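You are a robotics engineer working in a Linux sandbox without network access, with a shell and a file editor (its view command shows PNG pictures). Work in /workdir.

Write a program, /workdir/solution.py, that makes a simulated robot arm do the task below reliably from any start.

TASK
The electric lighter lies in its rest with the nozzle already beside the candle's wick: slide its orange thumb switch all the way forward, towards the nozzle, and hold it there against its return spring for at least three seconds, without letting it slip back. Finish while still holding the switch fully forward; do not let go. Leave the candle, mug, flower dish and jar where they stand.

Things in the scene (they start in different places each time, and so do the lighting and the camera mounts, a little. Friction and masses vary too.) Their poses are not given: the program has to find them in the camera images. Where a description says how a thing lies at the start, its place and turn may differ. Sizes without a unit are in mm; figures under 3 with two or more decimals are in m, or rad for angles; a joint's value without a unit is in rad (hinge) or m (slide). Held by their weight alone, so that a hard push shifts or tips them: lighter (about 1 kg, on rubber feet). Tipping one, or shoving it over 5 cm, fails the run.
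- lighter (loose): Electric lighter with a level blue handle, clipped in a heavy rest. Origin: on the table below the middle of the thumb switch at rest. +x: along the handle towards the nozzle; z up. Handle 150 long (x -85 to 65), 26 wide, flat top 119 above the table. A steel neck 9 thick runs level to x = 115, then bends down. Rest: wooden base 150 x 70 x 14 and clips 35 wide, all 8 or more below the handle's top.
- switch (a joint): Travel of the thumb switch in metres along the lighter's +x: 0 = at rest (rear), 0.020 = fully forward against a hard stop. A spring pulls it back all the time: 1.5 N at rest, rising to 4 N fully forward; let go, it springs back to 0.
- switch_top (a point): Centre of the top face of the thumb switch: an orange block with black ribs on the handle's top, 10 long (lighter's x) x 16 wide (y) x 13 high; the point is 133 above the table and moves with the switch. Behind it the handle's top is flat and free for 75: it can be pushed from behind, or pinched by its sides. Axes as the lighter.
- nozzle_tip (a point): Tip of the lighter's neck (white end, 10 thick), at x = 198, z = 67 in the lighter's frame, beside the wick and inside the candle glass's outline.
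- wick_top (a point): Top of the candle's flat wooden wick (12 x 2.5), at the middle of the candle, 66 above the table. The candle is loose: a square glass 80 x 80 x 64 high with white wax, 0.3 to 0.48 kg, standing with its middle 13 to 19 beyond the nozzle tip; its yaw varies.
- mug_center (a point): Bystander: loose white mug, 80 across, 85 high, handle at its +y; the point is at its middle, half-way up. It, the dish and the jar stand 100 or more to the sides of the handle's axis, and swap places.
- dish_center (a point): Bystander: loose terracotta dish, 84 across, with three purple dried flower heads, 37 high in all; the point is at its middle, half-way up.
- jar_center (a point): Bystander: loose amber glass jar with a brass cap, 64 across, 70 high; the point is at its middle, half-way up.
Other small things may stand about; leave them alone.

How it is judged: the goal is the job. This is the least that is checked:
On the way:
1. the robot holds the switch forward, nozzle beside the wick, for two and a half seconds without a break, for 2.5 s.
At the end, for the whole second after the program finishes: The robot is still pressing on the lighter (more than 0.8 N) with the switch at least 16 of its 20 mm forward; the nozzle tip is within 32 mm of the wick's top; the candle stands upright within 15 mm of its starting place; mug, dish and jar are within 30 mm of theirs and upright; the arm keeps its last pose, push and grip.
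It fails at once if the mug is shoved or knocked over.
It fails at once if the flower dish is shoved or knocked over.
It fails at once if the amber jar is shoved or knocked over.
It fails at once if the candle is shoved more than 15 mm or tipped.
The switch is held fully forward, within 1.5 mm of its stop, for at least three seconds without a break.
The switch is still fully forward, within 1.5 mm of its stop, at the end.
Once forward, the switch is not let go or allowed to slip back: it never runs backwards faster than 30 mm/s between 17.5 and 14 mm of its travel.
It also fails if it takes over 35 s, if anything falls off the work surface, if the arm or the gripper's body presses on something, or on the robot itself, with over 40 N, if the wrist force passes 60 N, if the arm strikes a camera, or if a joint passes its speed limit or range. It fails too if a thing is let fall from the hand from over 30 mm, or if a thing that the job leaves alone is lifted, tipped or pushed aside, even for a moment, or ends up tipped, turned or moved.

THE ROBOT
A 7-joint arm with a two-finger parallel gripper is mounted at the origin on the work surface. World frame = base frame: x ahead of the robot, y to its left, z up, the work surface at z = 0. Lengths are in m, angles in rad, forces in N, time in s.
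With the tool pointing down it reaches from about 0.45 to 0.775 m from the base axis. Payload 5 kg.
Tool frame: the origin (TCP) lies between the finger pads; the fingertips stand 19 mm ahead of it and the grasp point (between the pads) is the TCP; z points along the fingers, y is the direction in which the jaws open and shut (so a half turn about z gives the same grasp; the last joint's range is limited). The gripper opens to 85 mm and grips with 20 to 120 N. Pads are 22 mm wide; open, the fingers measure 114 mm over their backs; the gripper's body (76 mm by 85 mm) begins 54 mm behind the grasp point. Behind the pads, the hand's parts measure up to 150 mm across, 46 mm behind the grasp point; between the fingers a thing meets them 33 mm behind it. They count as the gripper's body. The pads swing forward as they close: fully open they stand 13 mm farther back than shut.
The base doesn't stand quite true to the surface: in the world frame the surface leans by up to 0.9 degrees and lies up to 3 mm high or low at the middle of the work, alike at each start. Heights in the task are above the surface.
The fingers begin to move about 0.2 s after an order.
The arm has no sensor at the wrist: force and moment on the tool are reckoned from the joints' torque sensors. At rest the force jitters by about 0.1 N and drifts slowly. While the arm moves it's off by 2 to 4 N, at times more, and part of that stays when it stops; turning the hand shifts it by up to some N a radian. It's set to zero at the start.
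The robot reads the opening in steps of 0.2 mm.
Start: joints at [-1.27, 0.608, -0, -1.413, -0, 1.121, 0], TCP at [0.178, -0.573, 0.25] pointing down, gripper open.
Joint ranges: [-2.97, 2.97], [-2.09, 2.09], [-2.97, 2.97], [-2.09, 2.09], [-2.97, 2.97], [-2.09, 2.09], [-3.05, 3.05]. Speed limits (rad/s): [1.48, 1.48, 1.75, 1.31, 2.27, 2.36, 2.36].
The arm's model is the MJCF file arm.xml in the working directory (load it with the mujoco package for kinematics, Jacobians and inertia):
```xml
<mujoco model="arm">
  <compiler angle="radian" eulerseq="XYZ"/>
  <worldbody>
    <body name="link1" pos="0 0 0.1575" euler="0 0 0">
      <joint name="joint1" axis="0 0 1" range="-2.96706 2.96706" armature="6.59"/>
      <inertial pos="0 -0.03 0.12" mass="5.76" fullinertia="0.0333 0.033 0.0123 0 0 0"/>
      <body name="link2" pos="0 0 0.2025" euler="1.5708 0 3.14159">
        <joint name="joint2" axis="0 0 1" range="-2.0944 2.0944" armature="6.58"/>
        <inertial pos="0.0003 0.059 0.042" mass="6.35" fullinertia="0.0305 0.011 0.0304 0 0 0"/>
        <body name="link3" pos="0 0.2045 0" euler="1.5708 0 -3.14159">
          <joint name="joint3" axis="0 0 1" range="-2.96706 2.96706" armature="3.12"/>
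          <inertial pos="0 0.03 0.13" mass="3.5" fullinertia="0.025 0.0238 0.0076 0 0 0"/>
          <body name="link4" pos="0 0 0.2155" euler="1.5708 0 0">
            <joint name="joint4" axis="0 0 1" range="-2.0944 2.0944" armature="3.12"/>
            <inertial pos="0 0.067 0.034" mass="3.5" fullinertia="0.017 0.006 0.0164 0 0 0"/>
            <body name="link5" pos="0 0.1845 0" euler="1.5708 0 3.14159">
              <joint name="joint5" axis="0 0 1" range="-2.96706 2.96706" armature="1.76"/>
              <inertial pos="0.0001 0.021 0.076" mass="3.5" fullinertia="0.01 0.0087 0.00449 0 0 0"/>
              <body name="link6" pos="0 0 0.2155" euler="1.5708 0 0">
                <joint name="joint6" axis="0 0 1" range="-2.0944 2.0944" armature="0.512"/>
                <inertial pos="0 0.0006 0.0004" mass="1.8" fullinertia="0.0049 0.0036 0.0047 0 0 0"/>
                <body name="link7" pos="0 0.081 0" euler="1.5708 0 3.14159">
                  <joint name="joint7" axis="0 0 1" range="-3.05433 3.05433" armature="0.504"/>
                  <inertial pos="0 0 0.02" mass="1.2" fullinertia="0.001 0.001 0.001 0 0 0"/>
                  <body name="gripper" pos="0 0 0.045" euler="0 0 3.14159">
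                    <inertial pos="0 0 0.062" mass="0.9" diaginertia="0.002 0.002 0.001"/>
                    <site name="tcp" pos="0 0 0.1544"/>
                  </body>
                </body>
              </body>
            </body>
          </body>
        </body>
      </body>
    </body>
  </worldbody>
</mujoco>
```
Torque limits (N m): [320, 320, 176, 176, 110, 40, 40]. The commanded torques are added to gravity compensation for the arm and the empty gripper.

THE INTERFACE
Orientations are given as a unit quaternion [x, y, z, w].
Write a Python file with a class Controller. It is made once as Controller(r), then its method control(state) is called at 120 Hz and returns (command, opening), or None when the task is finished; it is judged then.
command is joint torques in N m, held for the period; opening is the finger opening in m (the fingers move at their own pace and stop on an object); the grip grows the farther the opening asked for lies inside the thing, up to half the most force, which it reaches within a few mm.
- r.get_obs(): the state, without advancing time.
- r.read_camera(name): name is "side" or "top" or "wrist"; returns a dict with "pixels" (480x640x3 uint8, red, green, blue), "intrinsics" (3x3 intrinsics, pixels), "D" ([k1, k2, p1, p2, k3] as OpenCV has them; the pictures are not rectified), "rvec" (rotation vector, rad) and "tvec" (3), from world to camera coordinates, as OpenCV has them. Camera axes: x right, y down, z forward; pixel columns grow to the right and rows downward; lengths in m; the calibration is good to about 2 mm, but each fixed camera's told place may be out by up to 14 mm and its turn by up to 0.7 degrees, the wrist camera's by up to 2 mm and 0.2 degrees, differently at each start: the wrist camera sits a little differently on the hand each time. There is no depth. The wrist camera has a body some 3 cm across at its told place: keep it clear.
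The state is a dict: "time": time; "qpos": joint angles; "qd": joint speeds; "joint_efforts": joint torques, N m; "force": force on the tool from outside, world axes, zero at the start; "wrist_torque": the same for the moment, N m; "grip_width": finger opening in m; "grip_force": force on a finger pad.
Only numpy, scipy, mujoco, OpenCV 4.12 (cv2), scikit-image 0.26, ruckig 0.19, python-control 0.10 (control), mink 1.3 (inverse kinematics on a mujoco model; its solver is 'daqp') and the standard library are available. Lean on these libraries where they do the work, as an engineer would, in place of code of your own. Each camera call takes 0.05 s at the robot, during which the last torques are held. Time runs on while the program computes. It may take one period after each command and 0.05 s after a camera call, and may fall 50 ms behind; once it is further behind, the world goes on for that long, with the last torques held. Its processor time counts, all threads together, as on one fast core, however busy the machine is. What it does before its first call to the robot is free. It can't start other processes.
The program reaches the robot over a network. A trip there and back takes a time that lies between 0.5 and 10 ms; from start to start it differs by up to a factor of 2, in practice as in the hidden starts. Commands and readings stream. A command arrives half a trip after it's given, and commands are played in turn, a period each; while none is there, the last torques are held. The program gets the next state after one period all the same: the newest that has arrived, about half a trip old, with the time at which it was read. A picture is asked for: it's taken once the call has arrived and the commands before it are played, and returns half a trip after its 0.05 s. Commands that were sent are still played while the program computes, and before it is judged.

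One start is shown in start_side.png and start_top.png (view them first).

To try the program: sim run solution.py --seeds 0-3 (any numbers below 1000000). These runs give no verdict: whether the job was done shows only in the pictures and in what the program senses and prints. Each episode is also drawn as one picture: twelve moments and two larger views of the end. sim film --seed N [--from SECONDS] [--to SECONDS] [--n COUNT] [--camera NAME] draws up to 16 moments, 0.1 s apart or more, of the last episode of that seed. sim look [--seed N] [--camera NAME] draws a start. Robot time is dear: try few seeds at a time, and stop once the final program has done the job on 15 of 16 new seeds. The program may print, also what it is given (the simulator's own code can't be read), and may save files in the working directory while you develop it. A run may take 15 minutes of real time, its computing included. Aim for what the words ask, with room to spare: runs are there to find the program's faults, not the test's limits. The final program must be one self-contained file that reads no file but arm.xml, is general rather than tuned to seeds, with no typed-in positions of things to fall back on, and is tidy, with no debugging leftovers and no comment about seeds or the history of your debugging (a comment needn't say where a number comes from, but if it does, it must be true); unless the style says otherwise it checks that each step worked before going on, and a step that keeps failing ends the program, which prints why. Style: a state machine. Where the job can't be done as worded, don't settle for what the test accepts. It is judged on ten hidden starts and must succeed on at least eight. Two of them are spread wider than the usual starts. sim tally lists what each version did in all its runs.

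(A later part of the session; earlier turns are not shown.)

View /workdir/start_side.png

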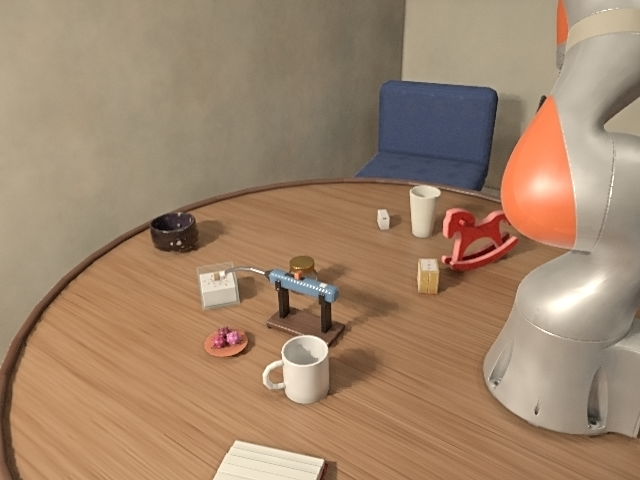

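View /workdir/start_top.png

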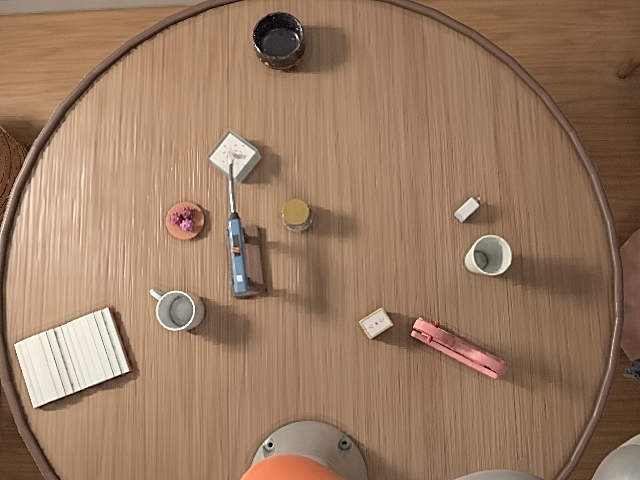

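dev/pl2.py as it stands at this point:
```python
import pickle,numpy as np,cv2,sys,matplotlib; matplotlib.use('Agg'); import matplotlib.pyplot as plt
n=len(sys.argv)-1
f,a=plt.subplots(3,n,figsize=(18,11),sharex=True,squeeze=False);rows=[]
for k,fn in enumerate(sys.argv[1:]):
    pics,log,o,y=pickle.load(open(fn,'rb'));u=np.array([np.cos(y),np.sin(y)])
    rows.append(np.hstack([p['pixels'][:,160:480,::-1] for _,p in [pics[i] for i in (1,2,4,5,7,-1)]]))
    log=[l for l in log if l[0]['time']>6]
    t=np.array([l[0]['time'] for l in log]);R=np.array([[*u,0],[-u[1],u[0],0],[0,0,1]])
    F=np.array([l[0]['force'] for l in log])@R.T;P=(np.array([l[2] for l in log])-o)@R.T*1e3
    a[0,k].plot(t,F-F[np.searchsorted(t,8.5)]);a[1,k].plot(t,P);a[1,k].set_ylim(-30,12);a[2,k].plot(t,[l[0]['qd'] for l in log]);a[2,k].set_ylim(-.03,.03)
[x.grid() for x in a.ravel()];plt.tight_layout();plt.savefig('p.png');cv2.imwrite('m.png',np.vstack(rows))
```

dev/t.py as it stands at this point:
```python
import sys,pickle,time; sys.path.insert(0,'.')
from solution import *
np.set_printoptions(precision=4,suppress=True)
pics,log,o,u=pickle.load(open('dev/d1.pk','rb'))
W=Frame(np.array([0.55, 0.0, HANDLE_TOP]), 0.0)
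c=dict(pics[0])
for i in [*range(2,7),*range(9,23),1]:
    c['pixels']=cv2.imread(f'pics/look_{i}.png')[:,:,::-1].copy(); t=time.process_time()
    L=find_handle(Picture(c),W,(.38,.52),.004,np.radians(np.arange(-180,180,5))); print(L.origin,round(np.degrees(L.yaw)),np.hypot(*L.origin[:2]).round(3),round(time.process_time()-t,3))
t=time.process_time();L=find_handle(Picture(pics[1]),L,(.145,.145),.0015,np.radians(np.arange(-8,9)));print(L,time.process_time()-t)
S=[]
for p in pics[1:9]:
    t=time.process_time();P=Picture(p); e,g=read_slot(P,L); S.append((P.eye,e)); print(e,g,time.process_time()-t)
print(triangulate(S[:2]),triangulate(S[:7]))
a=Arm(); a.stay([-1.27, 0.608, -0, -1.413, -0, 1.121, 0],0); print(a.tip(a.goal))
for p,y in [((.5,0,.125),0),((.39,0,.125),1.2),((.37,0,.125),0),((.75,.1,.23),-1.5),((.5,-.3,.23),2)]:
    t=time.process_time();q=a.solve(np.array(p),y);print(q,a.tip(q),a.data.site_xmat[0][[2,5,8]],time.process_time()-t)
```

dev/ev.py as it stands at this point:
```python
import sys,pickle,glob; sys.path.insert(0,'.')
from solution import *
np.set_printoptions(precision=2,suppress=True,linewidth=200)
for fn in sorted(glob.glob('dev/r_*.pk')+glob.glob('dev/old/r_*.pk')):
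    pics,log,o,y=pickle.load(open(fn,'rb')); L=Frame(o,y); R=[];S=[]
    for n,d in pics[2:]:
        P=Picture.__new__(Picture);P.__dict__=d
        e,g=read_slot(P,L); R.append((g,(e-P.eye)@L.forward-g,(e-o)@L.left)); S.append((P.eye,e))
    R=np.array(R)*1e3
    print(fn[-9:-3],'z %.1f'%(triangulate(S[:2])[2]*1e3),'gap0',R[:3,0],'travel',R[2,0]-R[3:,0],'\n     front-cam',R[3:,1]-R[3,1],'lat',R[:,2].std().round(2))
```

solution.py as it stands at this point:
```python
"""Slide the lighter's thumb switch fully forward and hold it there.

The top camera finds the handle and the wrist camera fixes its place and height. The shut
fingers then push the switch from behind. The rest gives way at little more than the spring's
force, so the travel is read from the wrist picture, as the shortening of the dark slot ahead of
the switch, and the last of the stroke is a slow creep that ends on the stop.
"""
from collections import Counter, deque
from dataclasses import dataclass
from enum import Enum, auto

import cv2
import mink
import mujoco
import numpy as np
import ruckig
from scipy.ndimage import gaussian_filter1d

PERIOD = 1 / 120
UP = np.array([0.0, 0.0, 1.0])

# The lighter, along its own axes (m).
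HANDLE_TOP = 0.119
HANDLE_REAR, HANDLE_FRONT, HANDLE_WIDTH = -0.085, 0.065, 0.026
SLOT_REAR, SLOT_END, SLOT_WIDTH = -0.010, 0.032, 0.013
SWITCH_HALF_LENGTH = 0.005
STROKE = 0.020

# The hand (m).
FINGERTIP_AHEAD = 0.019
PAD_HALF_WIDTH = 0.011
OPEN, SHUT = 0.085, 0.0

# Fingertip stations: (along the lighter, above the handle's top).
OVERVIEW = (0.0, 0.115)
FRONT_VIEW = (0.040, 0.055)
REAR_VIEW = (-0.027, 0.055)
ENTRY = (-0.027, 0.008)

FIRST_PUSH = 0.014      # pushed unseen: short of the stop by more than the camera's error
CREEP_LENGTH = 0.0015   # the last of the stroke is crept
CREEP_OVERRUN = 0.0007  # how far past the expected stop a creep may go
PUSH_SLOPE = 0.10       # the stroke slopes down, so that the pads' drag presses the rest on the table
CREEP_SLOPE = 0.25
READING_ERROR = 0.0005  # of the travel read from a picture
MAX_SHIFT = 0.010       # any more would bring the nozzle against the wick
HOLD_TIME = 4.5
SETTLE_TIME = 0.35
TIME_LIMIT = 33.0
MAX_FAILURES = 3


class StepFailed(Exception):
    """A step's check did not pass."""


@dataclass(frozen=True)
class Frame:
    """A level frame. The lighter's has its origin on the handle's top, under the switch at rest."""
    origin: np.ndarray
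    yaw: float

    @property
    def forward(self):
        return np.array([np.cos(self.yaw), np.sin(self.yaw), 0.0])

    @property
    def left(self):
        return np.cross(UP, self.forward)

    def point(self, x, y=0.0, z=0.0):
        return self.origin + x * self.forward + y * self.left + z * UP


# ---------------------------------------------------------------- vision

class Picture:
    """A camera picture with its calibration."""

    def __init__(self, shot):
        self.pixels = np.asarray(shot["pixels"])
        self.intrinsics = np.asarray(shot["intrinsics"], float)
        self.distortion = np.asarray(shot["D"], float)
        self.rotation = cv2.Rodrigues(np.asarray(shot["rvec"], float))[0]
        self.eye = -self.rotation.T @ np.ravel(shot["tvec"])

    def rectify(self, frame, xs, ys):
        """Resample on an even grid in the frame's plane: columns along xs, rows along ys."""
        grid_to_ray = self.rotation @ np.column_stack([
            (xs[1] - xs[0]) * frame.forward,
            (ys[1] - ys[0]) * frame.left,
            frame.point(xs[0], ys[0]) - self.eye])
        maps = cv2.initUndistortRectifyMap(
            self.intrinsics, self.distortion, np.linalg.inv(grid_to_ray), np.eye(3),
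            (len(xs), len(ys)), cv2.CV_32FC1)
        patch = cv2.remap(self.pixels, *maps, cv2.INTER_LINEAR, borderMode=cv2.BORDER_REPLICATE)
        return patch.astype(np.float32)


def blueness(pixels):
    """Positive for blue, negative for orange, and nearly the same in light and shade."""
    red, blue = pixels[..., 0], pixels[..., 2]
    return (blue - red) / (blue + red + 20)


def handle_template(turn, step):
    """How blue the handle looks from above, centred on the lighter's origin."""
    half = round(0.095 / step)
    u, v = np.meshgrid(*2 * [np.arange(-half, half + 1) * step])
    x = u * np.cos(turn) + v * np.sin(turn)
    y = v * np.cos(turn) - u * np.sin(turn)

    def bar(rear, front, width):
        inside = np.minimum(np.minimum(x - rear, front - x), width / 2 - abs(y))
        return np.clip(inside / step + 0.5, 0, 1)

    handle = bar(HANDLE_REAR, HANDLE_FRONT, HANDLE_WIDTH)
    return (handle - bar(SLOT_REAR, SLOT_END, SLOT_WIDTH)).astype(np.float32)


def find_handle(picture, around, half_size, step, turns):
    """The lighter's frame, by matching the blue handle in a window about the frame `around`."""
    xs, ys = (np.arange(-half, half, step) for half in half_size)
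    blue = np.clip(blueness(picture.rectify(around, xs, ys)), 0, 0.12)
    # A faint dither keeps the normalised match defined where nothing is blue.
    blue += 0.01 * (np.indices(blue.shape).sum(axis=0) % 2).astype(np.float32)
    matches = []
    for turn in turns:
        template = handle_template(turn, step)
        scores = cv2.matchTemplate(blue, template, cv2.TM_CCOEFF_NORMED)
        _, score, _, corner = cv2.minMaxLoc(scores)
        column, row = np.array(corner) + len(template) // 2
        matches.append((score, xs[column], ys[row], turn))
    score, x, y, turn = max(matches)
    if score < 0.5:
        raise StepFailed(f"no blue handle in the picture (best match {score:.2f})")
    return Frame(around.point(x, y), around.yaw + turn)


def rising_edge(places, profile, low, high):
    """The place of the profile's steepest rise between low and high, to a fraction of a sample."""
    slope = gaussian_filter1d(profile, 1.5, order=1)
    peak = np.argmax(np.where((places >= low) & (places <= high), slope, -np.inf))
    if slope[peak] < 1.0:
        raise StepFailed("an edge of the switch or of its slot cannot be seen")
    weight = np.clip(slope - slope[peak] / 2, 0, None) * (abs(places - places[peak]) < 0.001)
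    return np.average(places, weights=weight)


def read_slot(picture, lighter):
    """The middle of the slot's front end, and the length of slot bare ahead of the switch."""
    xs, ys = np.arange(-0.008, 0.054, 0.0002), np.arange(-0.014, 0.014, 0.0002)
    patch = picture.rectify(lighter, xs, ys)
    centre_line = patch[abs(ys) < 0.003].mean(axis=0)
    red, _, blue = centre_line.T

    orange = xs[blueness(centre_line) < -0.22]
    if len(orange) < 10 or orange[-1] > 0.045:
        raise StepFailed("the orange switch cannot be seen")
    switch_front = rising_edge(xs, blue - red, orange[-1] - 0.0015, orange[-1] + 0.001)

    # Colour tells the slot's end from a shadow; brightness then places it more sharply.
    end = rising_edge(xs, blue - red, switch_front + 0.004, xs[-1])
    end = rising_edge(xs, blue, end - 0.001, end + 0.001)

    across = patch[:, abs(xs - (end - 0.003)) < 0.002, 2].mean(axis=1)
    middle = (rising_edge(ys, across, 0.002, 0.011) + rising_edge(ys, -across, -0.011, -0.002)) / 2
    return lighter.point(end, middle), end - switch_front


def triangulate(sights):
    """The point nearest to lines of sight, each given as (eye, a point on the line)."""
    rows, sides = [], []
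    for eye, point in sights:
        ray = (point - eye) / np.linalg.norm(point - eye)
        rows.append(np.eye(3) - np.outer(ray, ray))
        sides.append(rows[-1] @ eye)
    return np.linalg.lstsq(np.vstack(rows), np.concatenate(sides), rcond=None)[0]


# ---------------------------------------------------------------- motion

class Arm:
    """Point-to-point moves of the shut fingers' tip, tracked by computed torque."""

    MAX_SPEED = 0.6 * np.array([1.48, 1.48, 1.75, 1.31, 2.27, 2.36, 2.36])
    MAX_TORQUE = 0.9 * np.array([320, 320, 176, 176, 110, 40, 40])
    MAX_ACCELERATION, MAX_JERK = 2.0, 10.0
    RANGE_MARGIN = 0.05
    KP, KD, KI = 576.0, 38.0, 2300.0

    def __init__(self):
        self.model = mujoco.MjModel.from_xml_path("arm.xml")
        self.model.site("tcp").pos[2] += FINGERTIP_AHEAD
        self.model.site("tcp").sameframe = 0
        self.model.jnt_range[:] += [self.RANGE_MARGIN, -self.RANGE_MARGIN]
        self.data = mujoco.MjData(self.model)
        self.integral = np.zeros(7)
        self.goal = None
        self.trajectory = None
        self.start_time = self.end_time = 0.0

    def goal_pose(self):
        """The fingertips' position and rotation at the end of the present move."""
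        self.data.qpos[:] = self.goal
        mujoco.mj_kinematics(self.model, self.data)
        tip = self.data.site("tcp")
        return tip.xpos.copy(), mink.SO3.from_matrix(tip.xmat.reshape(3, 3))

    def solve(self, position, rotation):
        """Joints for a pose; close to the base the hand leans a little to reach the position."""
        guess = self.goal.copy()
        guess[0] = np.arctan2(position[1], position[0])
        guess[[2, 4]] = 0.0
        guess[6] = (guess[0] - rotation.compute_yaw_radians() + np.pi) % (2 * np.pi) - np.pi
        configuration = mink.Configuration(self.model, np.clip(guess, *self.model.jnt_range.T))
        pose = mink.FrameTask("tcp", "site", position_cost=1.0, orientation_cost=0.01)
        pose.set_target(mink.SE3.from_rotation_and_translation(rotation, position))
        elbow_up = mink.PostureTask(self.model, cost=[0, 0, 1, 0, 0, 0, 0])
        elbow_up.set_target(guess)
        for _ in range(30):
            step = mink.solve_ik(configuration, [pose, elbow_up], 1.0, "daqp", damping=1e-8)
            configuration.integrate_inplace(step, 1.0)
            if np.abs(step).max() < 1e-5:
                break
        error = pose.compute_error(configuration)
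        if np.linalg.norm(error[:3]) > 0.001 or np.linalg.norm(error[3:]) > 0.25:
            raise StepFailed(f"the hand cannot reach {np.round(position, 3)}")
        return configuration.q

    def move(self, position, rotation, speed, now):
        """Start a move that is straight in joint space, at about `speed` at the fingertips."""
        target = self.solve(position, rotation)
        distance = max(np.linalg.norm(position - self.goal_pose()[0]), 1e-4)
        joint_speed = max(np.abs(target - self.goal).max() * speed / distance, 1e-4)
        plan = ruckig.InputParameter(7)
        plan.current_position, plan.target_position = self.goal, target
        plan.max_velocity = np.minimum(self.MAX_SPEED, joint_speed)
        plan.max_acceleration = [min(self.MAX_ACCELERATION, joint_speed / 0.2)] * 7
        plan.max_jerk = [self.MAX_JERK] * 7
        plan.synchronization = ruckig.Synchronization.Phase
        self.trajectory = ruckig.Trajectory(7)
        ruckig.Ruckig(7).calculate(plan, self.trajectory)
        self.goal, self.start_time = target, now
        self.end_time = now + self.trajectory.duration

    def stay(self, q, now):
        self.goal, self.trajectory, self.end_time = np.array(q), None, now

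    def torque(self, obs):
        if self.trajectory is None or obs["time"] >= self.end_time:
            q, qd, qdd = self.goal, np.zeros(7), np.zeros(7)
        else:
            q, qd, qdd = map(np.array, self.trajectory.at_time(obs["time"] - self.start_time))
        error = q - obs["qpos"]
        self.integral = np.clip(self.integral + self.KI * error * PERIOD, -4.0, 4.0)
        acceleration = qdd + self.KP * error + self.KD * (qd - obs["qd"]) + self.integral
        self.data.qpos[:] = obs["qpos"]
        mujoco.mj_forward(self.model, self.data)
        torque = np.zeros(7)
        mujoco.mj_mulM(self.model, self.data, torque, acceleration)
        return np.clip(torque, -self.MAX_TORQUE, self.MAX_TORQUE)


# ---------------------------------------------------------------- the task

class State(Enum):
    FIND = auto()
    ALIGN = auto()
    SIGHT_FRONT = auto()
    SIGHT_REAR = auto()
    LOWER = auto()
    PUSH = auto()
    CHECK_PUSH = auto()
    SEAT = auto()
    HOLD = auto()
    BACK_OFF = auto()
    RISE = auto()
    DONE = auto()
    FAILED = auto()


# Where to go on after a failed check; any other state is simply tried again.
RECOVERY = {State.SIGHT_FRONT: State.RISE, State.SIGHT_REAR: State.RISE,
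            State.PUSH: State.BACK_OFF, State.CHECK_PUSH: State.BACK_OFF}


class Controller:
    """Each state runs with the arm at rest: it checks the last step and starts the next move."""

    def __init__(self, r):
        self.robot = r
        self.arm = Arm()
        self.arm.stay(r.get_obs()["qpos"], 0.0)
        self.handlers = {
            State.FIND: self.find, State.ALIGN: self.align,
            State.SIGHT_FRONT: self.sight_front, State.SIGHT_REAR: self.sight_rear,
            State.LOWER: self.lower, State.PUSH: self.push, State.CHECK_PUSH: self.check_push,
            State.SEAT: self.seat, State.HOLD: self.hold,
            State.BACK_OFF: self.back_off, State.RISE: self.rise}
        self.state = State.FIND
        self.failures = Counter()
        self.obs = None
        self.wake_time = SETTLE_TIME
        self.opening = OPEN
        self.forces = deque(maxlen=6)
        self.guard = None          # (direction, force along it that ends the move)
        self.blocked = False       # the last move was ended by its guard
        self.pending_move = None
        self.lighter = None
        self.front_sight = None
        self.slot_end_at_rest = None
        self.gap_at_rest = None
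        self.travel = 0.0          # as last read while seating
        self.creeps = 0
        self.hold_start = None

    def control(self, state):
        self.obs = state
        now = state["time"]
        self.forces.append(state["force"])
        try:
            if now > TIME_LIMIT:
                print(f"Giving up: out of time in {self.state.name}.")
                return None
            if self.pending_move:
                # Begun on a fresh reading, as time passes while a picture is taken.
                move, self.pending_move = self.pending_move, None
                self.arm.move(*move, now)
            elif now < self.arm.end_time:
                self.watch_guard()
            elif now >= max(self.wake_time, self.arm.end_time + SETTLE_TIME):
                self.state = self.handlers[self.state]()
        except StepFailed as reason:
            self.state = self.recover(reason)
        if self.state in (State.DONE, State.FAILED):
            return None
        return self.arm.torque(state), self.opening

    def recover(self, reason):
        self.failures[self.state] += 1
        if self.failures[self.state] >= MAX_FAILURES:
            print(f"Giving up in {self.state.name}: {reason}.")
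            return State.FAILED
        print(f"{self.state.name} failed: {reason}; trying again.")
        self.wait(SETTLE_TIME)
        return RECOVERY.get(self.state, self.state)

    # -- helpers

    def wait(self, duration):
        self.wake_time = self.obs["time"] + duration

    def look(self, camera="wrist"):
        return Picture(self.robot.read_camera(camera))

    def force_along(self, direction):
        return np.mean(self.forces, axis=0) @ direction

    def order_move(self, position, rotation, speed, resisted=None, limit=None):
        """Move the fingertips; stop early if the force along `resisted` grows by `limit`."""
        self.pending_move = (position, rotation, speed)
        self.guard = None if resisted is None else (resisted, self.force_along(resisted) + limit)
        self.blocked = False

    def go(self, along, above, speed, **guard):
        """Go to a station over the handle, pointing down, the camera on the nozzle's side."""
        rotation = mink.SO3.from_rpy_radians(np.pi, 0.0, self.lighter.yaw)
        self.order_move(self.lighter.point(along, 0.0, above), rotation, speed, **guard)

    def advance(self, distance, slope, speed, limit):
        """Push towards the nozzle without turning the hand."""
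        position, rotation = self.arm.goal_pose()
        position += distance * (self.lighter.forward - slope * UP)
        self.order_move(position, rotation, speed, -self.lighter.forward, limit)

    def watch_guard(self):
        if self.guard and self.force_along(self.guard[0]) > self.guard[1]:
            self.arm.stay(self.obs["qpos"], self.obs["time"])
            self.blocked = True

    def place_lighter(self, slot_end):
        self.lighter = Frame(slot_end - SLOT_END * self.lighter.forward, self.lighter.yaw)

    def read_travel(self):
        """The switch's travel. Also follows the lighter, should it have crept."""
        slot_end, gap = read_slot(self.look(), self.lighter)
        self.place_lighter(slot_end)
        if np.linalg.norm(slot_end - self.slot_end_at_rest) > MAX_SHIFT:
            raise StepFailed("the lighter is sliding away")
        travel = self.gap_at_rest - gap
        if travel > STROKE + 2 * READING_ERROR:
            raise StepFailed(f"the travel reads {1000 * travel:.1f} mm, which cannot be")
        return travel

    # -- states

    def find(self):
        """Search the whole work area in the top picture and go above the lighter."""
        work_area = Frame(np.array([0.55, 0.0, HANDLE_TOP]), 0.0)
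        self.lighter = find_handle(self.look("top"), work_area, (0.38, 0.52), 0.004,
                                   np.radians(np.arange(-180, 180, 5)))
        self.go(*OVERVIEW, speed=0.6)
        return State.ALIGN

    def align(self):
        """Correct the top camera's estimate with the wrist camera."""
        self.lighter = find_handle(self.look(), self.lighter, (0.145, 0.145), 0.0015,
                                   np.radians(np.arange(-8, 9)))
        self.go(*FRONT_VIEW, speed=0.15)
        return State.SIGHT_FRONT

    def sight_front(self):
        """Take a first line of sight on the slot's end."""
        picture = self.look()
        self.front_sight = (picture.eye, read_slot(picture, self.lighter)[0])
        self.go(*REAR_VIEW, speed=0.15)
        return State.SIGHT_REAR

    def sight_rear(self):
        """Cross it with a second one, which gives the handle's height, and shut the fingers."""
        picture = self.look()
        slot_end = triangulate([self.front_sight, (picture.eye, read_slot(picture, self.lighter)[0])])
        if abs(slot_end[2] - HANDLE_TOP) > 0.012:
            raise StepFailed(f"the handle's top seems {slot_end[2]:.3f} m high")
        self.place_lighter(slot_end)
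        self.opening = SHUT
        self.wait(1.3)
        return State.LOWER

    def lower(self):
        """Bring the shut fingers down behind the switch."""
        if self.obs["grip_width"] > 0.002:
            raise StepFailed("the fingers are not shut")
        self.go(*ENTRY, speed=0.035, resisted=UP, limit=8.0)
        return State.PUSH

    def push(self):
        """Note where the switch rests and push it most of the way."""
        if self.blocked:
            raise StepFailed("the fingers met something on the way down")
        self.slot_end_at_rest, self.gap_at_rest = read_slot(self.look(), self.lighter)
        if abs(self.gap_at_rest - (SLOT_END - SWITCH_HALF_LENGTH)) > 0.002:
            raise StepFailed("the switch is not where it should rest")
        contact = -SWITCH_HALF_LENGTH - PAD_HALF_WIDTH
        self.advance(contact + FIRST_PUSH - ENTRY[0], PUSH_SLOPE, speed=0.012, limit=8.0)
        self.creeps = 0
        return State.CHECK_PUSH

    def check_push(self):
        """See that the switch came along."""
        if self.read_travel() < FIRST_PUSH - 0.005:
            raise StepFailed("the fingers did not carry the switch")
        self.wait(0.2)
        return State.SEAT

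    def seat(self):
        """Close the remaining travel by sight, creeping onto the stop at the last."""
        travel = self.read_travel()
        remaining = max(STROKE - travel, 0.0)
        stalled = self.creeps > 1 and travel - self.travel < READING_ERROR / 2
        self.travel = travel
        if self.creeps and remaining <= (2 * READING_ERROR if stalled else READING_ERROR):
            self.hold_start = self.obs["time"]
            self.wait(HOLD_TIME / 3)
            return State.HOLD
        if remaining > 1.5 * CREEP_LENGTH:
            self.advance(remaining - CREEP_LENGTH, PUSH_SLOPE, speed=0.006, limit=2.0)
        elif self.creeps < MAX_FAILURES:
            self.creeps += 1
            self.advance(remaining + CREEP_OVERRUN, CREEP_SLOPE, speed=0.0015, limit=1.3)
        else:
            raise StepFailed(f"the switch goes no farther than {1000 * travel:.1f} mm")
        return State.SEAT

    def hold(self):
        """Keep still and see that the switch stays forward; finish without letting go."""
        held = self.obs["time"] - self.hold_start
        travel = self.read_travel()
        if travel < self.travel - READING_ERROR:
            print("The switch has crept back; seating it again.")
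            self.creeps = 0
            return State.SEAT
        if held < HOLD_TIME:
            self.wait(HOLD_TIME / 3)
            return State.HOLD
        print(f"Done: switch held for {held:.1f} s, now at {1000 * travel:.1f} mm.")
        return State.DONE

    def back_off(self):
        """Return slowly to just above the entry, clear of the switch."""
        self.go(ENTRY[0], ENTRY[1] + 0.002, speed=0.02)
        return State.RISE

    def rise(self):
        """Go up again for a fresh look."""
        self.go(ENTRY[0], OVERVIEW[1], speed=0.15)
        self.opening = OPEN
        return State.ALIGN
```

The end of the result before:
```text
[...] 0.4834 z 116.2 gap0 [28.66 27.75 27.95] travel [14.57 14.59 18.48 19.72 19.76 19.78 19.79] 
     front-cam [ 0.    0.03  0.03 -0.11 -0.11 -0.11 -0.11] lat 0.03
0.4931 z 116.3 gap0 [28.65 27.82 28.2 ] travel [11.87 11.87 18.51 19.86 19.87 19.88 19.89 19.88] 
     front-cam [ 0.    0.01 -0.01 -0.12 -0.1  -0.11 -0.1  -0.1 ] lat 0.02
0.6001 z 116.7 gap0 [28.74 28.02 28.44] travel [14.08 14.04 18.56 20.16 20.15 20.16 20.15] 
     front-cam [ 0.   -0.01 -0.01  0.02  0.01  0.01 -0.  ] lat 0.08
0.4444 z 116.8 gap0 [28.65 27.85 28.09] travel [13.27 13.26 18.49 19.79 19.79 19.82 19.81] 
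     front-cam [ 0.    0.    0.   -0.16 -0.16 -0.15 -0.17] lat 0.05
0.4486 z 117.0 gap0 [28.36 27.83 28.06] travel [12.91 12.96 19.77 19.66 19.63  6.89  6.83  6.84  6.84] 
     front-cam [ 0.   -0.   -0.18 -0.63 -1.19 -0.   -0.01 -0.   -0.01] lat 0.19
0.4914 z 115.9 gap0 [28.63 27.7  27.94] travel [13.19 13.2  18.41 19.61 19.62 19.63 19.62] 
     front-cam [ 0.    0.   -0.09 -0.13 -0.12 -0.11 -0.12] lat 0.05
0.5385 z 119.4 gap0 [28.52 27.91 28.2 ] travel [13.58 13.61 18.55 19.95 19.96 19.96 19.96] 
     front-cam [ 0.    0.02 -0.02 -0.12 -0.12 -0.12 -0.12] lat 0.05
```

```bash
cd /workdir; python - <<'E'
s=open('solution.py').read()
def rep(a,b):
    global s
    assert s.count(a)==1,a
    s=s.replace(a,b)
a=s.index("    def control(self"); b=s.index("    def recover")
s=s[:a]+'''    def control(self, state):
        self.obs = state
        now = state["time"]
        self.forces.append(state["force"])
        if now > TIME_LIMIT:
            print(f"Giving up: out of time in {self.state.name}.")
            return None
        try:
            if self.pending_move:
                # Begun on a fresh reading, as time passes while a picture is taken.
                move, self.pending_move = self.pending_move, None
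                self.arm.move(*move, now)
            elif now < self.arm.end_time:
                self.watch_guard()
            elif now >= max(self.wake_time, self.arm.end_time + SETTLE_TIME):
                self.steadied = not self.steadied
                if self.steadied:
                    # The last torque is held through a picture, so it should be free of noise.
                    return np.mean(self.torques, axis=0), self.opening
                self.state = self.handlers[self.state]()
        except StepFailed as reason:
            self.state = self.recover(reason)
        if self.state in (State.DONE, State.FAILED):
            return None
        self.torques.append(self.arm.torque(state))
        return self.torques[-1], self.opening

'''+s[b:]
rep("        self.guard = None          #","        self.torques = deque(maxlen=20)\n        self.steadied = False      # the last command was the mean of the recent torques\n        self.guard = None          #")
rep("""        print(f"Done: switch held for {held:.1f} s, now at {1000 * travel:.1f} mm.")""",
"""        shift = np.linalg.norm(self.lighter.point(SLOT_END) - self.slot_end_at_rest)
        print(f"Done: switch held for {held:.1f} s, now at {1000 * travel:.1f} mm; "
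              f"stop {'felt' if self.blocked else 'not felt'}; lighter moved {1000 * shift:.1f} mm.")""")
open('solution.py','w').write(s)
E
mv dev/r_* dev/old; cat solution.py dev/wrap.py > dev/w.py; sim run dev/w.py --seeds 8-9;python dev/pl2.py dev/r_*.pk
cat solution.py > dev/w2.py; cat >> dev/w2.py <<'E'

_C=Controller
class Controller(_C):
    def sight_rear(s):
        n=super().sight_rear()
        if not s.failures: s.lighter=Frame(s.lighter.origin+.012*UP,s.lighter.yaw); s.true=s.lighter.origin-.012*UP
        return n
    def push(s):
        if not s.failures: s.lighter=Frame(s.true,s.lighter.yaw)
        return super().push()
E
sim run dev/w2.py --seeds 10
```

View /workdir/p.png

```text
seed 8: ran (20.78 s)
  peaks (forces smoothed over 0.04 s; joint_speed as a share of its limit): {'wrist_N': 7.94, 'joint_speed': 0.6}
  printed:
    11.5 CHECK_PUSH travel 12.97 blocked False shift 0.05 0.02 tip -2.16 F -1.3
    11.7 SEAT travel 12.96 blocked False shift 0.06 0.03 tip -2.17 F -1.3
    13.3 SEAT travel 18.44 blocked False shift 0.09 -0.04 tip 3.36 F -0.9
    14.9 SEAT travel 19.70 blocked True shift 0.05 -0.04 tip 4.66 F -0.3
    16.4 HOLD travel 19.67 blocked True shift 0.07 -0.03 tip 4.64 F 0.1
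    17.9 HOLD travel 19.70 blocked True shift 0.05 -0.05 tip 4.66 F 0.2
    19.4 HOLD travel 19.73 blocked True shift 0.07 -0.05 tip 4.67 F 0.1
    Done: switch held for 4.5 s, now at 19.7 mm; stop felt; lighter moved 0.1 mm.
    Frame(origin=array([0.44669018, 0.0078211 , 0.11703347]), yaw=np.float64(0.10471975511965977)) 0.028083908122576644
seed 9: ran (20.31 s)
  peaks (forces smoothed over 0.04 s; joint_speed as a share of its limit): {'wrist_N': 7.65, 'joint_speed': 0.6}
  printed:
    11.2 CHECK_PUSH travel 13.17 blocked False shift 0.15 0.04 tip -1.96 F 4.5
    11.5 SEAT travel 13.16 blocked False shift 0.17 0.04 tip -1.98 F 4.5
    13.0 SEAT travel 18.44 blocked False shift 0.13 -0.04 tip 3.40 F 5.7
    14.4 SEAT travel 19.56 blocked True shift 0.13 -0.04 tip 4.51 F 6.4
    15.9 HOLD travel 19.58 blocked True shift 0.13 -0.03 tip 4.52 F 6.5
    17.4 HOLD travel 19.57 blocked True shift 0.13 -0.04 tip 4.53 F 6.9
    18.9 HOLD travel 19.58 blocked True shift 0.14 -0.04 tip 4.53 F 6.9
    Done: switch held for 4.5 s, now at 19.6 mm; stop felt; lighter moved 0.1 mm.
    Frame(origin=array([ 0.49145146, -0.08404253,  0.11590927]), yaw=np.float64(0.5759586531581287)) 0.027887336734881578
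seed 8 drawn, picture: /workdir/pics/film_14_8.png
seed 9 drawn, picture: /workdir/pics/film_14_9.png
2 run
seed 10: stopped at 12.41 s: the force at the wrist passed 60 N (12.41 s)
  peaks (forces smoothed over 0.04 s; joint_speed as a share of its limit): {'wrist_N': 60.37, 'joint_speed': 0.6}
  printed:
    CHECK_PUSH failed: the fingers did not carry the switch; trying again.
seed 10 drawn, picture: /workdir/pics/film_15_10.png
1 run
```

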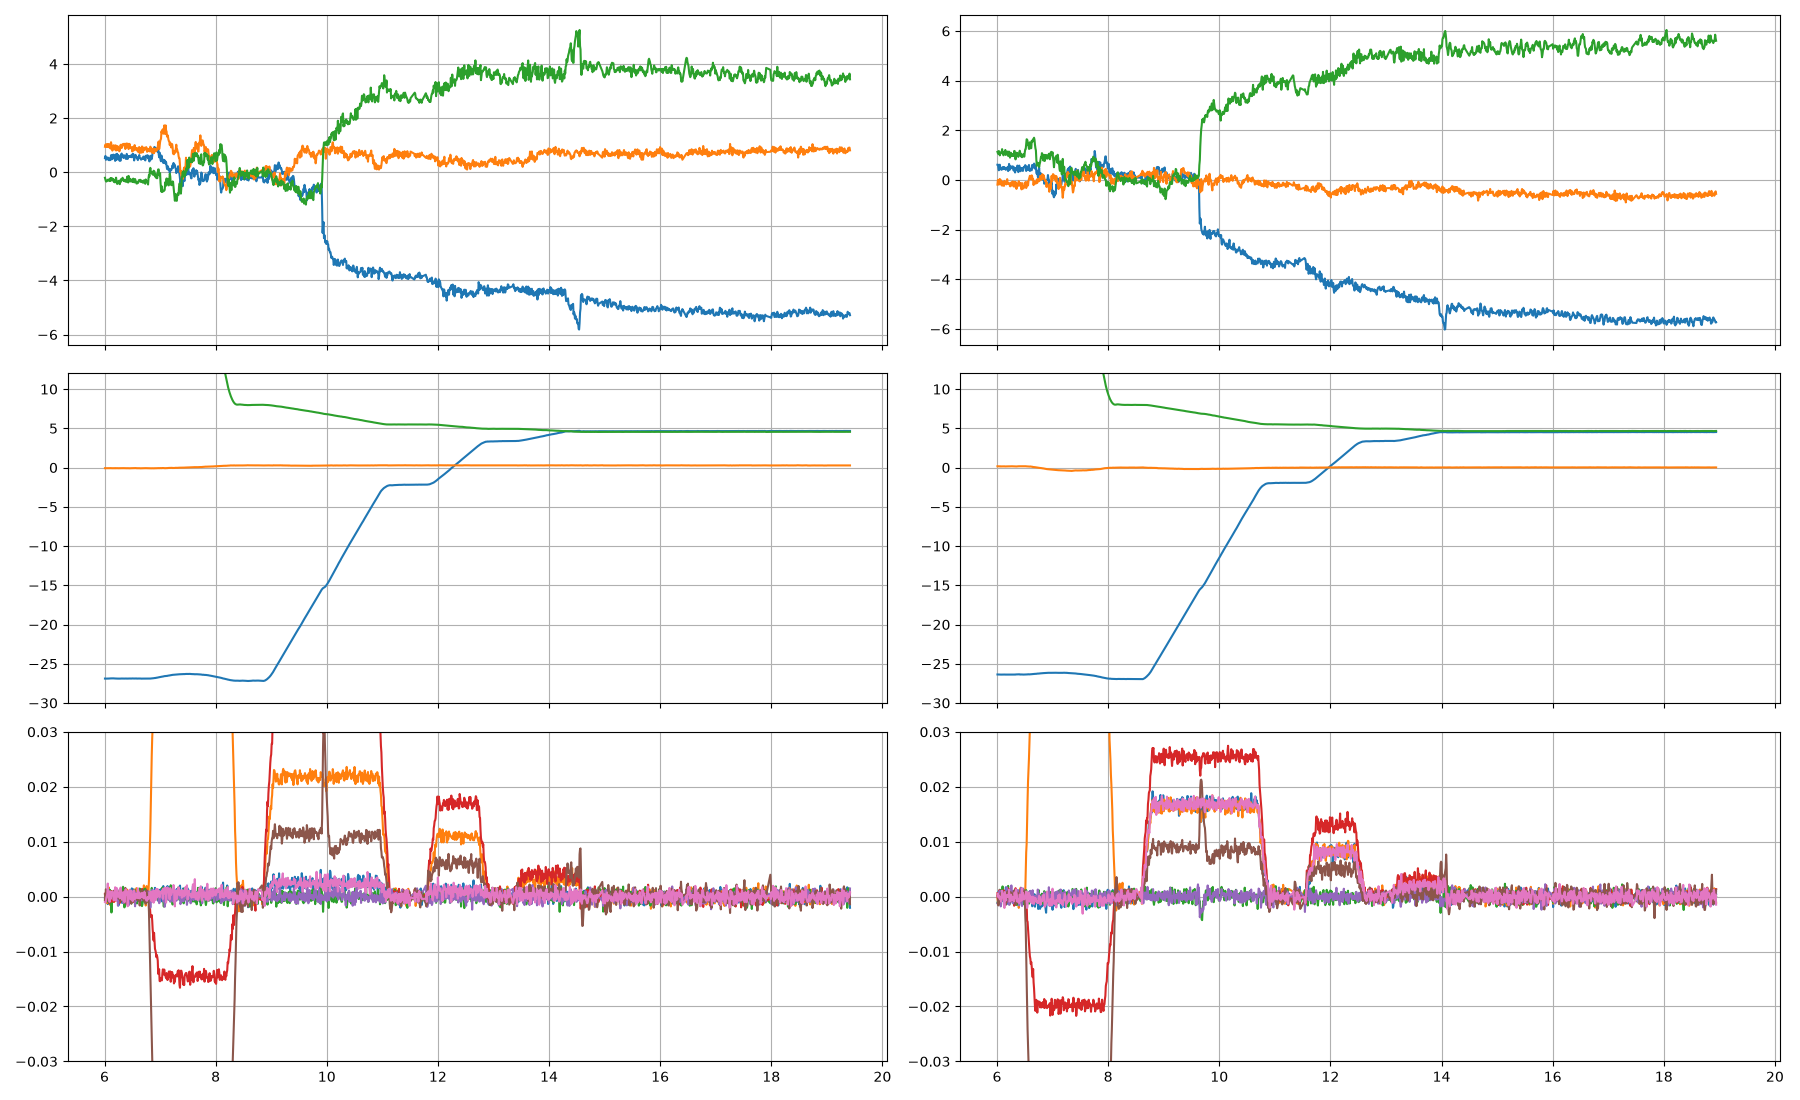

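```bash
cd /workdir; python - <<'E'
s=open('solution.py').read()
def rep(a,b):
    global s
    assert s.count(a)==1,a
    s=s.replace(a,b)
rep('''        """Return slowly to just above the entry, clear of the switch."""
        self.go(ENTRY[0], ENTRY[1] + 0.002, speed=0.02)
''','''        """Withdraw slowly to behind the switch, rising a little from wherever the fingers are."""
        position, rotation = self.arm.goal_pose()
        ahead = (position - self.lighter.point(ENTRY[0])) @ self.lighter.forward
        self.order_move(position - ahead * self.lighter.forward + 0.003 * UP, rotation, speed=0.02)
''')
open('solution.py','w').write(s)
w=open('dev/w2.py').read(); open('dev/w2.py','w').write(s+w[w.index("\n_C=Controller"):])
E
sim run dev/w2.py --seeds 10
```

```text
seed 10: ran (32.69 s)
  peaks (forces smoothed over 0.04 s; joint_speed as a share of its limit): {'wrist_N': 7.6, 'joint_speed': 0.6}
  printed:
    CHECK_PUSH failed: the fingers did not carry the switch; trying again.
    Done: switch held for 4.5 s, now at 19.8 mm; stop felt; lighter moved 0.1 mm.
seed 10 drawn, picture: /workdir/pics/film_16_10.png
1 run
```

```bash
cd /workdir; sed -n 1,55p solution.py; sed -n '/^class State/,$p' solution.py; awk 'length>105' solution.py; sim run solution.py --seeds 100-105
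```

```text
"""Slide the lighter's thumb switch fully forward and hold it there.

The top camera finds the handle and the wrist camera fixes its place and height. The shut
fingers then push the switch from behind. The rest gives way at little more than the spring's
force, so the travel is read from the wrist picture, as the shortening of the dark slot ahead of
the switch, and the last of the stroke is a slow creep that ends on the stop.
"""
from collections import Counter, deque
from dataclasses import dataclass
from enum import Enum, auto

import cv2
import mink
import mujoco
import numpy as np
import ruckig
from scipy.ndimage import gaussian_filter1d

PERIOD = 1 / 120
UP = np.array([0.0, 0.0, 1.0])

# The lighter, along its own axes (m).
HANDLE_TOP = 0.119
HANDLE_REAR, HANDLE_FRONT, HANDLE_WIDTH = -0.085, 0.065, 0.026
SLOT_REAR, SLOT_END, SLOT_WIDTH = -0.010, 0.032, 0.013
SWITCH_HALF_LENGTH = 0.005
STROKE = 0.020

# The hand (m).
FINGERTIP_AHEAD = 0.019
PAD_HALF_WIDTH = 0.011
OPEN, SHUT = 0.085, 0.0

# Fingertip stations: (along the lighter, above the handle's top).
OVERVIEW = (0.0, 0.115)
FRONT_VIEW = (0.040, 0.055)
REAR_VIEW = (-0.027, 0.055)
ENTRY = (-0.027, 0.008)

FIRST_PUSH = 0.014      # pushed unseen: short of the stop by more than the camera's error
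CREEP_LENGTH = 0.0015   # the last of the stroke is crept
CREEP_OVERRUN = 0.0007  # how far past the expected stop a creep may go
PUSH_SLOPE = 0.10       # the stroke slopes down, so that the pads' drag presses the rest on the table
CREEP_SLOPE = 0.25
READING_ERROR = 0.0005  # of the travel read from a picture
MAX_SHIFT = 0.010       # any more would bring the nozzle against the wick
HOLD_TIME = 4.5
SETTLE_TIME = 0.35
TIME_LIMIT = 33.0
MAX_FAILURES = 3


class StepFailed(Exception):
    """A step's check did not pass."""

class State(Enum):
    FIND = auto()
    ALIGN = auto()
    SIGHT_FRONT = auto()
    SIGHT_REAR = auto()
    LOWER = auto()
    PUSH = auto()
    CHECK_PUSH = auto()
    SEAT = auto()
    HOLD = auto()
    BACK_OFF = auto()
    RISE = auto()
    DONE = auto()
    FAILED = auto()


# Where to go on after a failed check; any other state is simply tried again.
RECOVERY = {State.SIGHT_FRONT: State.RISE, State.SIGHT_REAR: State.RISE,
            State.PUSH: State.BACK_OFF, State.CHECK_PUSH: State.BACK_OFF}


class Controller:
    """Each state runs with the arm at rest: it checks the last step and starts the next move."""

    def __init__(self, r):
        self.robot = r
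        self.arm = Arm()
        self.arm.stay(r.get_obs()["qpos"], 0.0)
        self.handlers = {
            State.FIND: self.find, State.ALIGN: self.align,
            State.SIGHT_FRONT: self.sight_front, State.SIGHT_REAR: self.sight_rear,
            State.LOWER: self.lower, State.PUSH: self.push, State.CHECK_PUSH: self.check_push,
            State.SEAT: self.seat, State.HOLD: self.hold,
            State.BACK_OFF: self.back_off, State.RISE: self.rise}
        self.state = State.FIND
        self.failures = Counter()
        self.obs = None
        self.wake_time = SETTLE_TIME
        self.opening = OPEN
        self.forces = deque(maxlen=6)
        self.torques = deque(maxlen=20)
        self.steadied = False      # the last command was the mean of the recent torques
        self.guard = None          # (direction, force along it that ends the move)
        self.blocked = False       # the last move was ended by its guard
        self.pending_move = None
        self.lighter = None
        self.front_sight = None
        self.slot_end_at_rest = None
        self.gap_at_rest = None
        self.travel = 0.0          # as last read while seating
        self.creeps = 0
        self.hold_start = None

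    def control(self, state):
        self.obs = state
        now = state["time"]
        self.forces.append(state["force"])
        if now > TIME_LIMIT:
            print(f"Giving up: out of time in {self.state.name}.")
            return None
        try:
            if self.pending_move:
                # Begun on a fresh reading, as time passes while a picture is taken.
                move, self.pending_move = self.pending_move, None
                self.arm.move(*move, now)
            elif now < self.arm.end_time:
                self.watch_guard()
            elif now >= max(self.wake_time, self.arm.end_time + SETTLE_TIME):
                self.steadied = not self.steadied
                if self.steadied:
                    # The last torque is held through a picture, so it should be free of noise.
                    return np.mean(self.torques, axis=0), self.opening
                self.state = self.handlers[self.state]()
        except StepFailed as reason:
            self.state = self.recover(reason)
        if self.state in (State.DONE, State.FAILED):
            return None
        self.torques.append(self.arm.torque(state))
        return self.torques[-1], self.opening

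    def recover(self, reason):
        self.failures[self.state] += 1
        if self.failures[self.state] >= MAX_FAILURES:
            print(f"Giving up in {self.state.name}: {reason}.")
            return State.FAILED
        print(f"{self.state.name} failed: {reason}; trying again.")
        self.wait(SETTLE_TIME)
        return RECOVERY.get(self.state, self.state)

    # -- helpers

    def wait(self, duration):
        self.wake_time = self.obs["time"] + duration

    def look(self, camera="wrist"):
        return Picture(self.robot.read_camera(camera))

    def force_along(self, direction):
        return np.mean(self.forces, axis=0) @ direction

    def order_move(self, position, rotation, speed, resisted=None, limit=None):
        """Move the fingertips; stop early if the force along `resisted` grows by `limit`."""
        self.pending_move = (position, rotation, speed)
        self.guard = None if resisted is None else (resisted, self.force_along(resisted) + limit)
        self.blocked = False

    def go(self, along, above, speed, **guard):
        """Go to a station over the handle, pointing down, the camera on the nozzle's side."""
        rotation = mink.SO3.from_rpy_radians(np.pi, 0.0, self.lighter.yaw)
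        self.order_move(self.lighter.point(along, 0.0, above), rotation, speed, **guard)

    def advance(self, distance, slope, speed, limit):
        """Push towards the nozzle without turning the hand."""
        position, rotation = self.arm.goal_pose()
        position += distance * (self.lighter.forward - slope * UP)
        self.order_move(position, rotation, speed, -self.lighter.forward, limit)

    def watch_guard(self):
        if self.guard and self.force_along(self.guard[0]) > self.guard[1]:
            self.arm.stay(self.obs["qpos"], self.obs["time"])
            self.blocked = True

    def place_lighter(self, slot_end):
        self.lighter = Frame(slot_end - SLOT_END * self.lighter.forward, self.lighter.yaw)

    def read_travel(self):
        """The switch's travel. Also follows the lighter, should it have crept."""
        slot_end, gap = read_slot(self.look(), self.lighter)
        self.place_lighter(slot_end)
        if np.linalg.norm(slot_end - self.slot_end_at_rest) > MAX_SHIFT:
            raise StepFailed("the lighter is sliding away")
        travel = self.gap_at_rest - gap
        if travel > STROKE + 2 * READING_ERROR:
            raise StepFailed(f"the travel reads {1000 * travel:.1f} mm, which cannot be")
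        return travel

    # -- states

    def find(self):
        """Search the whole work area in the top picture and go above the lighter."""
        work_area = Frame(np.array([0.55, 0.0, HANDLE_TOP]), 0.0)
        self.lighter = find_handle(self.look("top"), work_area, (0.38, 0.52), 0.004,
                                   np.radians(np.arange(-180, 180, 5)))
        self.go(*OVERVIEW, speed=0.6)
        return State.ALIGN

    def align(self):
        """Correct the top camera's estimate with the wrist camera."""
        self.lighter = find_handle(self.look(), self.lighter, (0.145, 0.145), 0.0015,
                                   np.radians(np.arange(-8, 9)))
        self.go(*FRONT_VIEW, speed=0.15)
        return State.SIGHT_FRONT

    def sight_front(self):
        """Take a first line of sight on the slot's end."""
        picture = self.look()
        self.front_sight = (picture.eye, read_slot(picture, self.lighter)[0])
        self.go(*REAR_VIEW, speed=0.15)
        return State.SIGHT_REAR

    def sight_rear(self):
        """Cross it with a second one, which gives the handle's height, and shut the fingers."""
        picture = self.look()
        slot_end = triangulate([self.front_sight, (picture.eye, read_slot(picture, self.lighter)[0])])
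        if abs(slot_end[2] - HANDLE_TOP) > 0.012:
            raise StepFailed(f"the handle's top seems {slot_end[2]:.3f} m high")
        self.place_lighter(slot_end)
        self.opening = SHUT
        self.wait(1.3)
        return State.LOWER

    def lower(self):
        """Bring the shut fingers down behind the switch."""
        if self.obs["grip_width"] > 0.002:
            raise StepFailed("the fingers are not shut")
        self.go(*ENTRY, speed=0.035, resisted=UP, limit=8.0)
        return State.PUSH

    def push(self):
        """Note where the switch rests and push it most of the way."""
        if self.blocked:
            raise StepFailed("the fingers met something on the way down")
        self.slot_end_at_rest, self.gap_at_rest = read_slot(self.look(), self.lighter)
        if abs(self.gap_at_rest - (SLOT_END - SWITCH_HALF_LENGTH)) > 0.002:
            raise StepFailed("the switch is not where it should rest")
        contact = -SWITCH_HALF_LENGTH - PAD_HALF_WIDTH
        self.advance(contact + FIRST_PUSH - ENTRY[0], PUSH_SLOPE, speed=0.012, limit=8.0)
        self.creeps = 0
        return State.CHECK_PUSH

    def check_push(self):
        """See that the switch came along."""
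        if self.read_travel() < FIRST_PUSH - 0.005:
            raise StepFailed("the fingers did not carry the switch")
        self.wait(0.2)
        return State.SEAT

    def seat(self):
        """Close the remaining travel by sight, creeping onto the stop at the last."""
        travel = self.read_travel()
        remaining = max(STROKE - travel, 0.0)
        stalled = self.creeps > 1 and travel - self.travel < READING_ERROR / 2
        self.travel = travel
        if self.creeps and remaining <= (2 * READING_ERROR if stalled else READING_ERROR):
            self.hold_start = self.obs["time"]
            self.wait(HOLD_TIME / 3)
            return State.HOLD
        if remaining > 1.5 * CREEP_LENGTH:
            self.advance(remaining - CREEP_LENGTH, PUSH_SLOPE, speed=0.006, limit=2.0)
        elif self.creeps < MAX_FAILURES:
            self.creeps += 1
            self.advance(remaining + CREEP_OVERRUN, CREEP_SLOPE, speed=0.0015, limit=1.3)
        else:
            raise StepFailed(f"the switch goes no farther than {1000 * travel:.1f} mm")
        return State.SEAT

    def hold(self):
        """Keep still and see that the switch stays forward; finish without letting go."""
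        held = self.obs["time"] - self.hold_start
        travel = self.read_travel()
        if travel < self.travel - READING_ERROR:
            print("The switch has crept back; seating it again.")
            self.creeps = 0
            return State.SEAT
        if held < HOLD_TIME:
            self.wait(HOLD_TIME / 3)
            return State.HOLD
        shift = np.linalg.norm(self.lighter.point(SLOT_END) - self.slot_end_at_rest)
        print(f"Done: switch held for {held:.1f} s, now at {1000 * travel:.1f} mm; "
              f"stop {'felt' if self.blocked else 'not felt'}; lighter moved {1000 * shift:.1f} mm.")
        return State.DONE

    def back_off(self):
        """Withdraw slowly to behind the switch, rising a little from wherever the fingers are."""
        position, rotation = self.arm.goal_pose()
        ahead = (position - self.lighter.point(ENTRY[0])) @ self.lighter.forward
        self.order_move(position - ahead * self.lighter.forward + 0.003 * UP, rotation, speed=0.02)
        return State.RISE

    def rise(self):
        """Go up again for a fresh look."""
        self.go(ENTRY[0], OVERVIEW[1], speed=0.15)
        self.opening = OPEN
        return State.ALIGN
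seed 100: ran (20.99 s)
  peaks (forces smoothed over 0.04 s; joint_speed as a share of its limit): {'wrist_N': 7.77, 'joint_speed': 0.6}
  printed:
    Done: switch held for 4.5 s, now at 19.8 mm; stop felt; lighter moved 0.1 mm.
seed 101: ran (20.83 s)
  peaks (forces smoothed over 0.04 s; joint_speed as a share of its limit): {'wrist_N': 7.33, 'joint_speed': 0.6}
  printed:
    Done: switch held for 4.5 s, now at 19.7 mm; stop felt; lighter moved 0.2 mm.
seed 102: ran (20.62 s)
  peaks (forces smoothed over 0.04 s; joint_speed as a share of its limit): {'wrist_N': 7.19, 'joint_speed': 0.6}
  printed:
    Done: switch held for 4.5 s, now at 19.8 mm; stop felt; lighter moved 0.1 mm.
seed 103: ran (20.44 s)
  peaks (forces smoothed over 0.04 s; joint_speed as a share of its limit): {'wrist_N': 7.51, 'joint_speed': 0.6}
  printed:
    Done: switch held for 4.5 s, now at 19.7 mm; stop felt; lighter moved 0.1 mm.
seed 104: ran (21.12 s)
  peaks (forces smoothed over 0.04 s; joint_speed as a share of its limit): {'wrist_N': 7.7, 'joint_speed': 0.6}
  printed:
    Done: switch held for 4.5 s, now at 19.9 mm; stop felt; lighter moved 0.1 mm.
seed 105: ran (20.71 s)
  peaks (forces smoothed over 0.04 s; joint_speed as a share of its limit): {'wrist_N': 7.15, 'joint_speed': 0.6}
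  printed:
    Done: switch held for 4.5 s, now at 19.8 mm; stop felt; lighter moved 0.2 mm.
seed 100 drawn, picture: /workdir/pics/film_22_100.png
seed 101 drawn, picture: /workdir/pics/film_22_101.png
seed 102 drawn, picture: /workdir/pics/film_22_102.png
seed 103 drawn, picture: /workdir/pics/film_22_103.png
seed 104 drawn, picture: /workdir/pics/film_22_104.png
seed 105 drawn, picture: /workdir/pics/film_22_105.png
6 run
```

View /workdir/pics/film_22_104.png

```bash
cd /workdir; cat > dev/sc.py <<'E'
import sys,pickle,glob
src=open('solution.py').read().replace("    if score < 0.5:","    print('%.2f'%score,end=' ')\n    if score < 0.5:")
exec(src)
W=Frame(np.array([0.55, 0.0, HANDLE_TOP]), 0.0); T=np.radians(np.arange(-180,180,5))
c=pickle.load(open('dev/c0.pk','rb'))['top']
for i in [*range(1,7),*range(9,23)]:
    c['pixels']=cv2.imread(f'pics/look_{i}.png')[:,:,::-1].copy(); find_handle(Picture(c),W,(.38,.52),.004,T)
print()
for fn in sorted(glob.glob('dev/r_*.pk')+glob.glob('dev/old/r_*.pk')):
    pics,log,o,y=pickle.load(open(fn,'rb')); P=[]
    for n,d in pics[:2]:
        p=Picture.__new__(Picture);p.__dict__=d;P.append(p)
    L=find_handle(P[0],W,(.38,.52),.004,T); M=find_handle(P[1],L,(.145,.145),.0015,np.radians(np.arange(-8,9)))
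    print(((L.origin-o)*1e3).round(),((M.origin-o)*1e3).round(1),np.degrees(M.yaw-L.yaw).round())
E
python dev/sc.py
```

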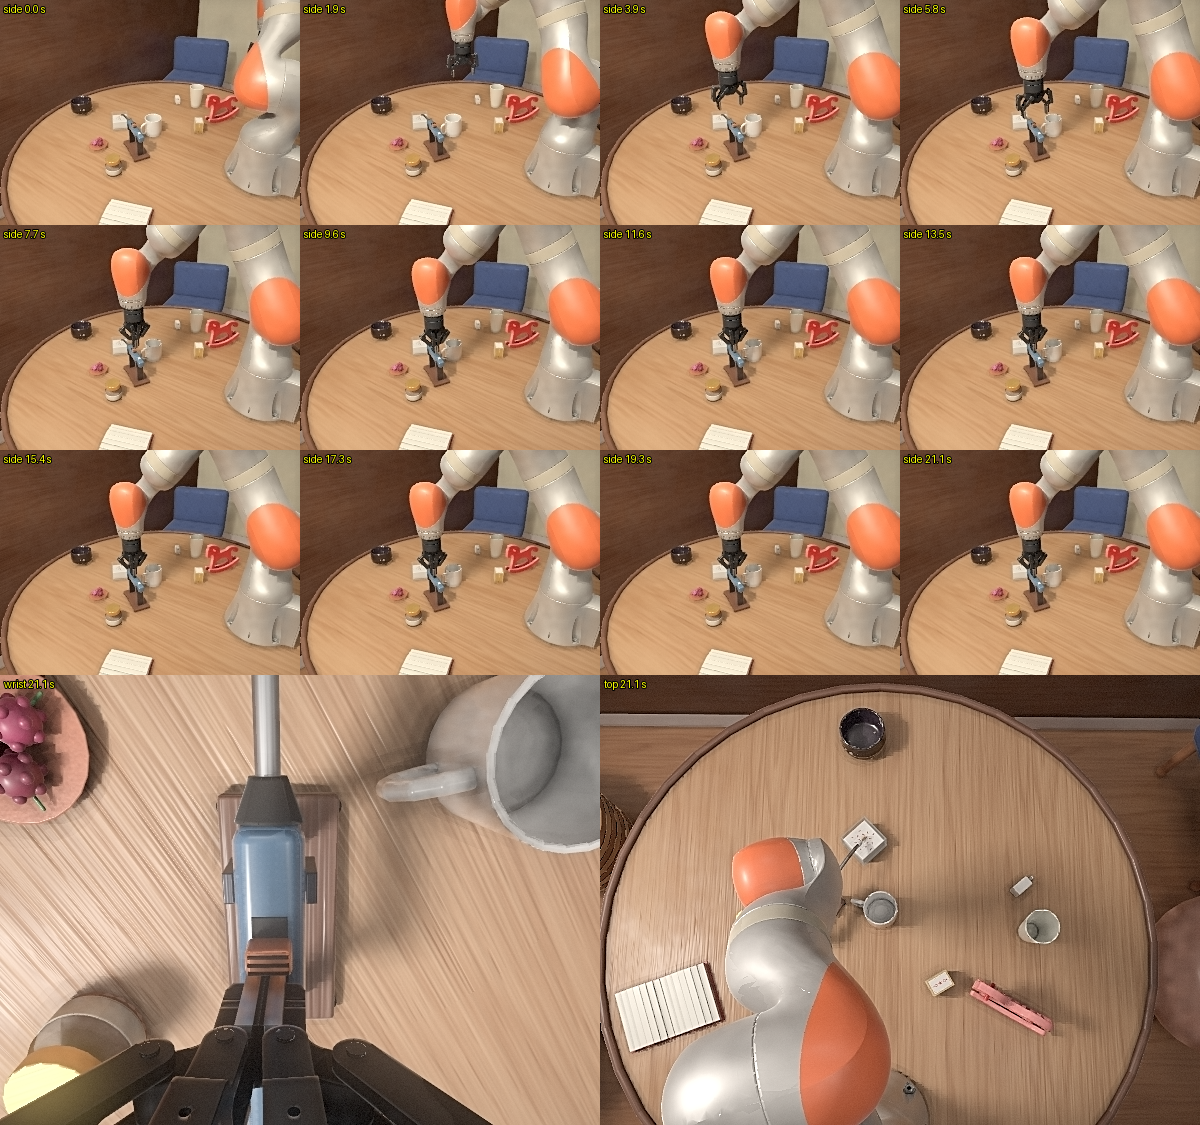

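```text
0.83 0.82 0.81 0.80 0.85 0.78 0.86 0.80 0.80 0.79 0.82 0.83 0.81 0.84 0.68 0.76 0.86 0.77 0.80 0.85 
0.80 0.86 [ 4. -7.  1.] [-0.  -0.1  1.4] -1.0
0.80 0.86 [ 4. -7.  1.] [-0.3 -0.   1.4] -1.0
0.85 0.86 [-2. -4.  2.] [0.  0.4 2.2] -1.0
0.79 0.86 [ 1. -8.  2.] [-1.8 -0.6  2. ] 1.0
0.84 0.86 [-1. -3.  3.] [ 0.9 -0.1  2.8] 3.0
0.81 0.82 [15.  8.  3.] [0.5 0.5 3.1] 3.0
0.85 0.86 [13.  0.  3.] [-0.6  0.6  2.7] 0.0
0.78 0.85 [-5. -2. -0.] [-0.8 -0.1 -0.4] -2.0
0.80 0.84 [-14.  -0.   2.] [-0.5  0.5  2.2] 2.0
0.79 0.86 [ 3. -8.  2.] [ 0.1 -0.1  2. ] 1.0
0.81 0.82 [15.  8.  3.] [0.4 0.5 3.1] 3.0
```

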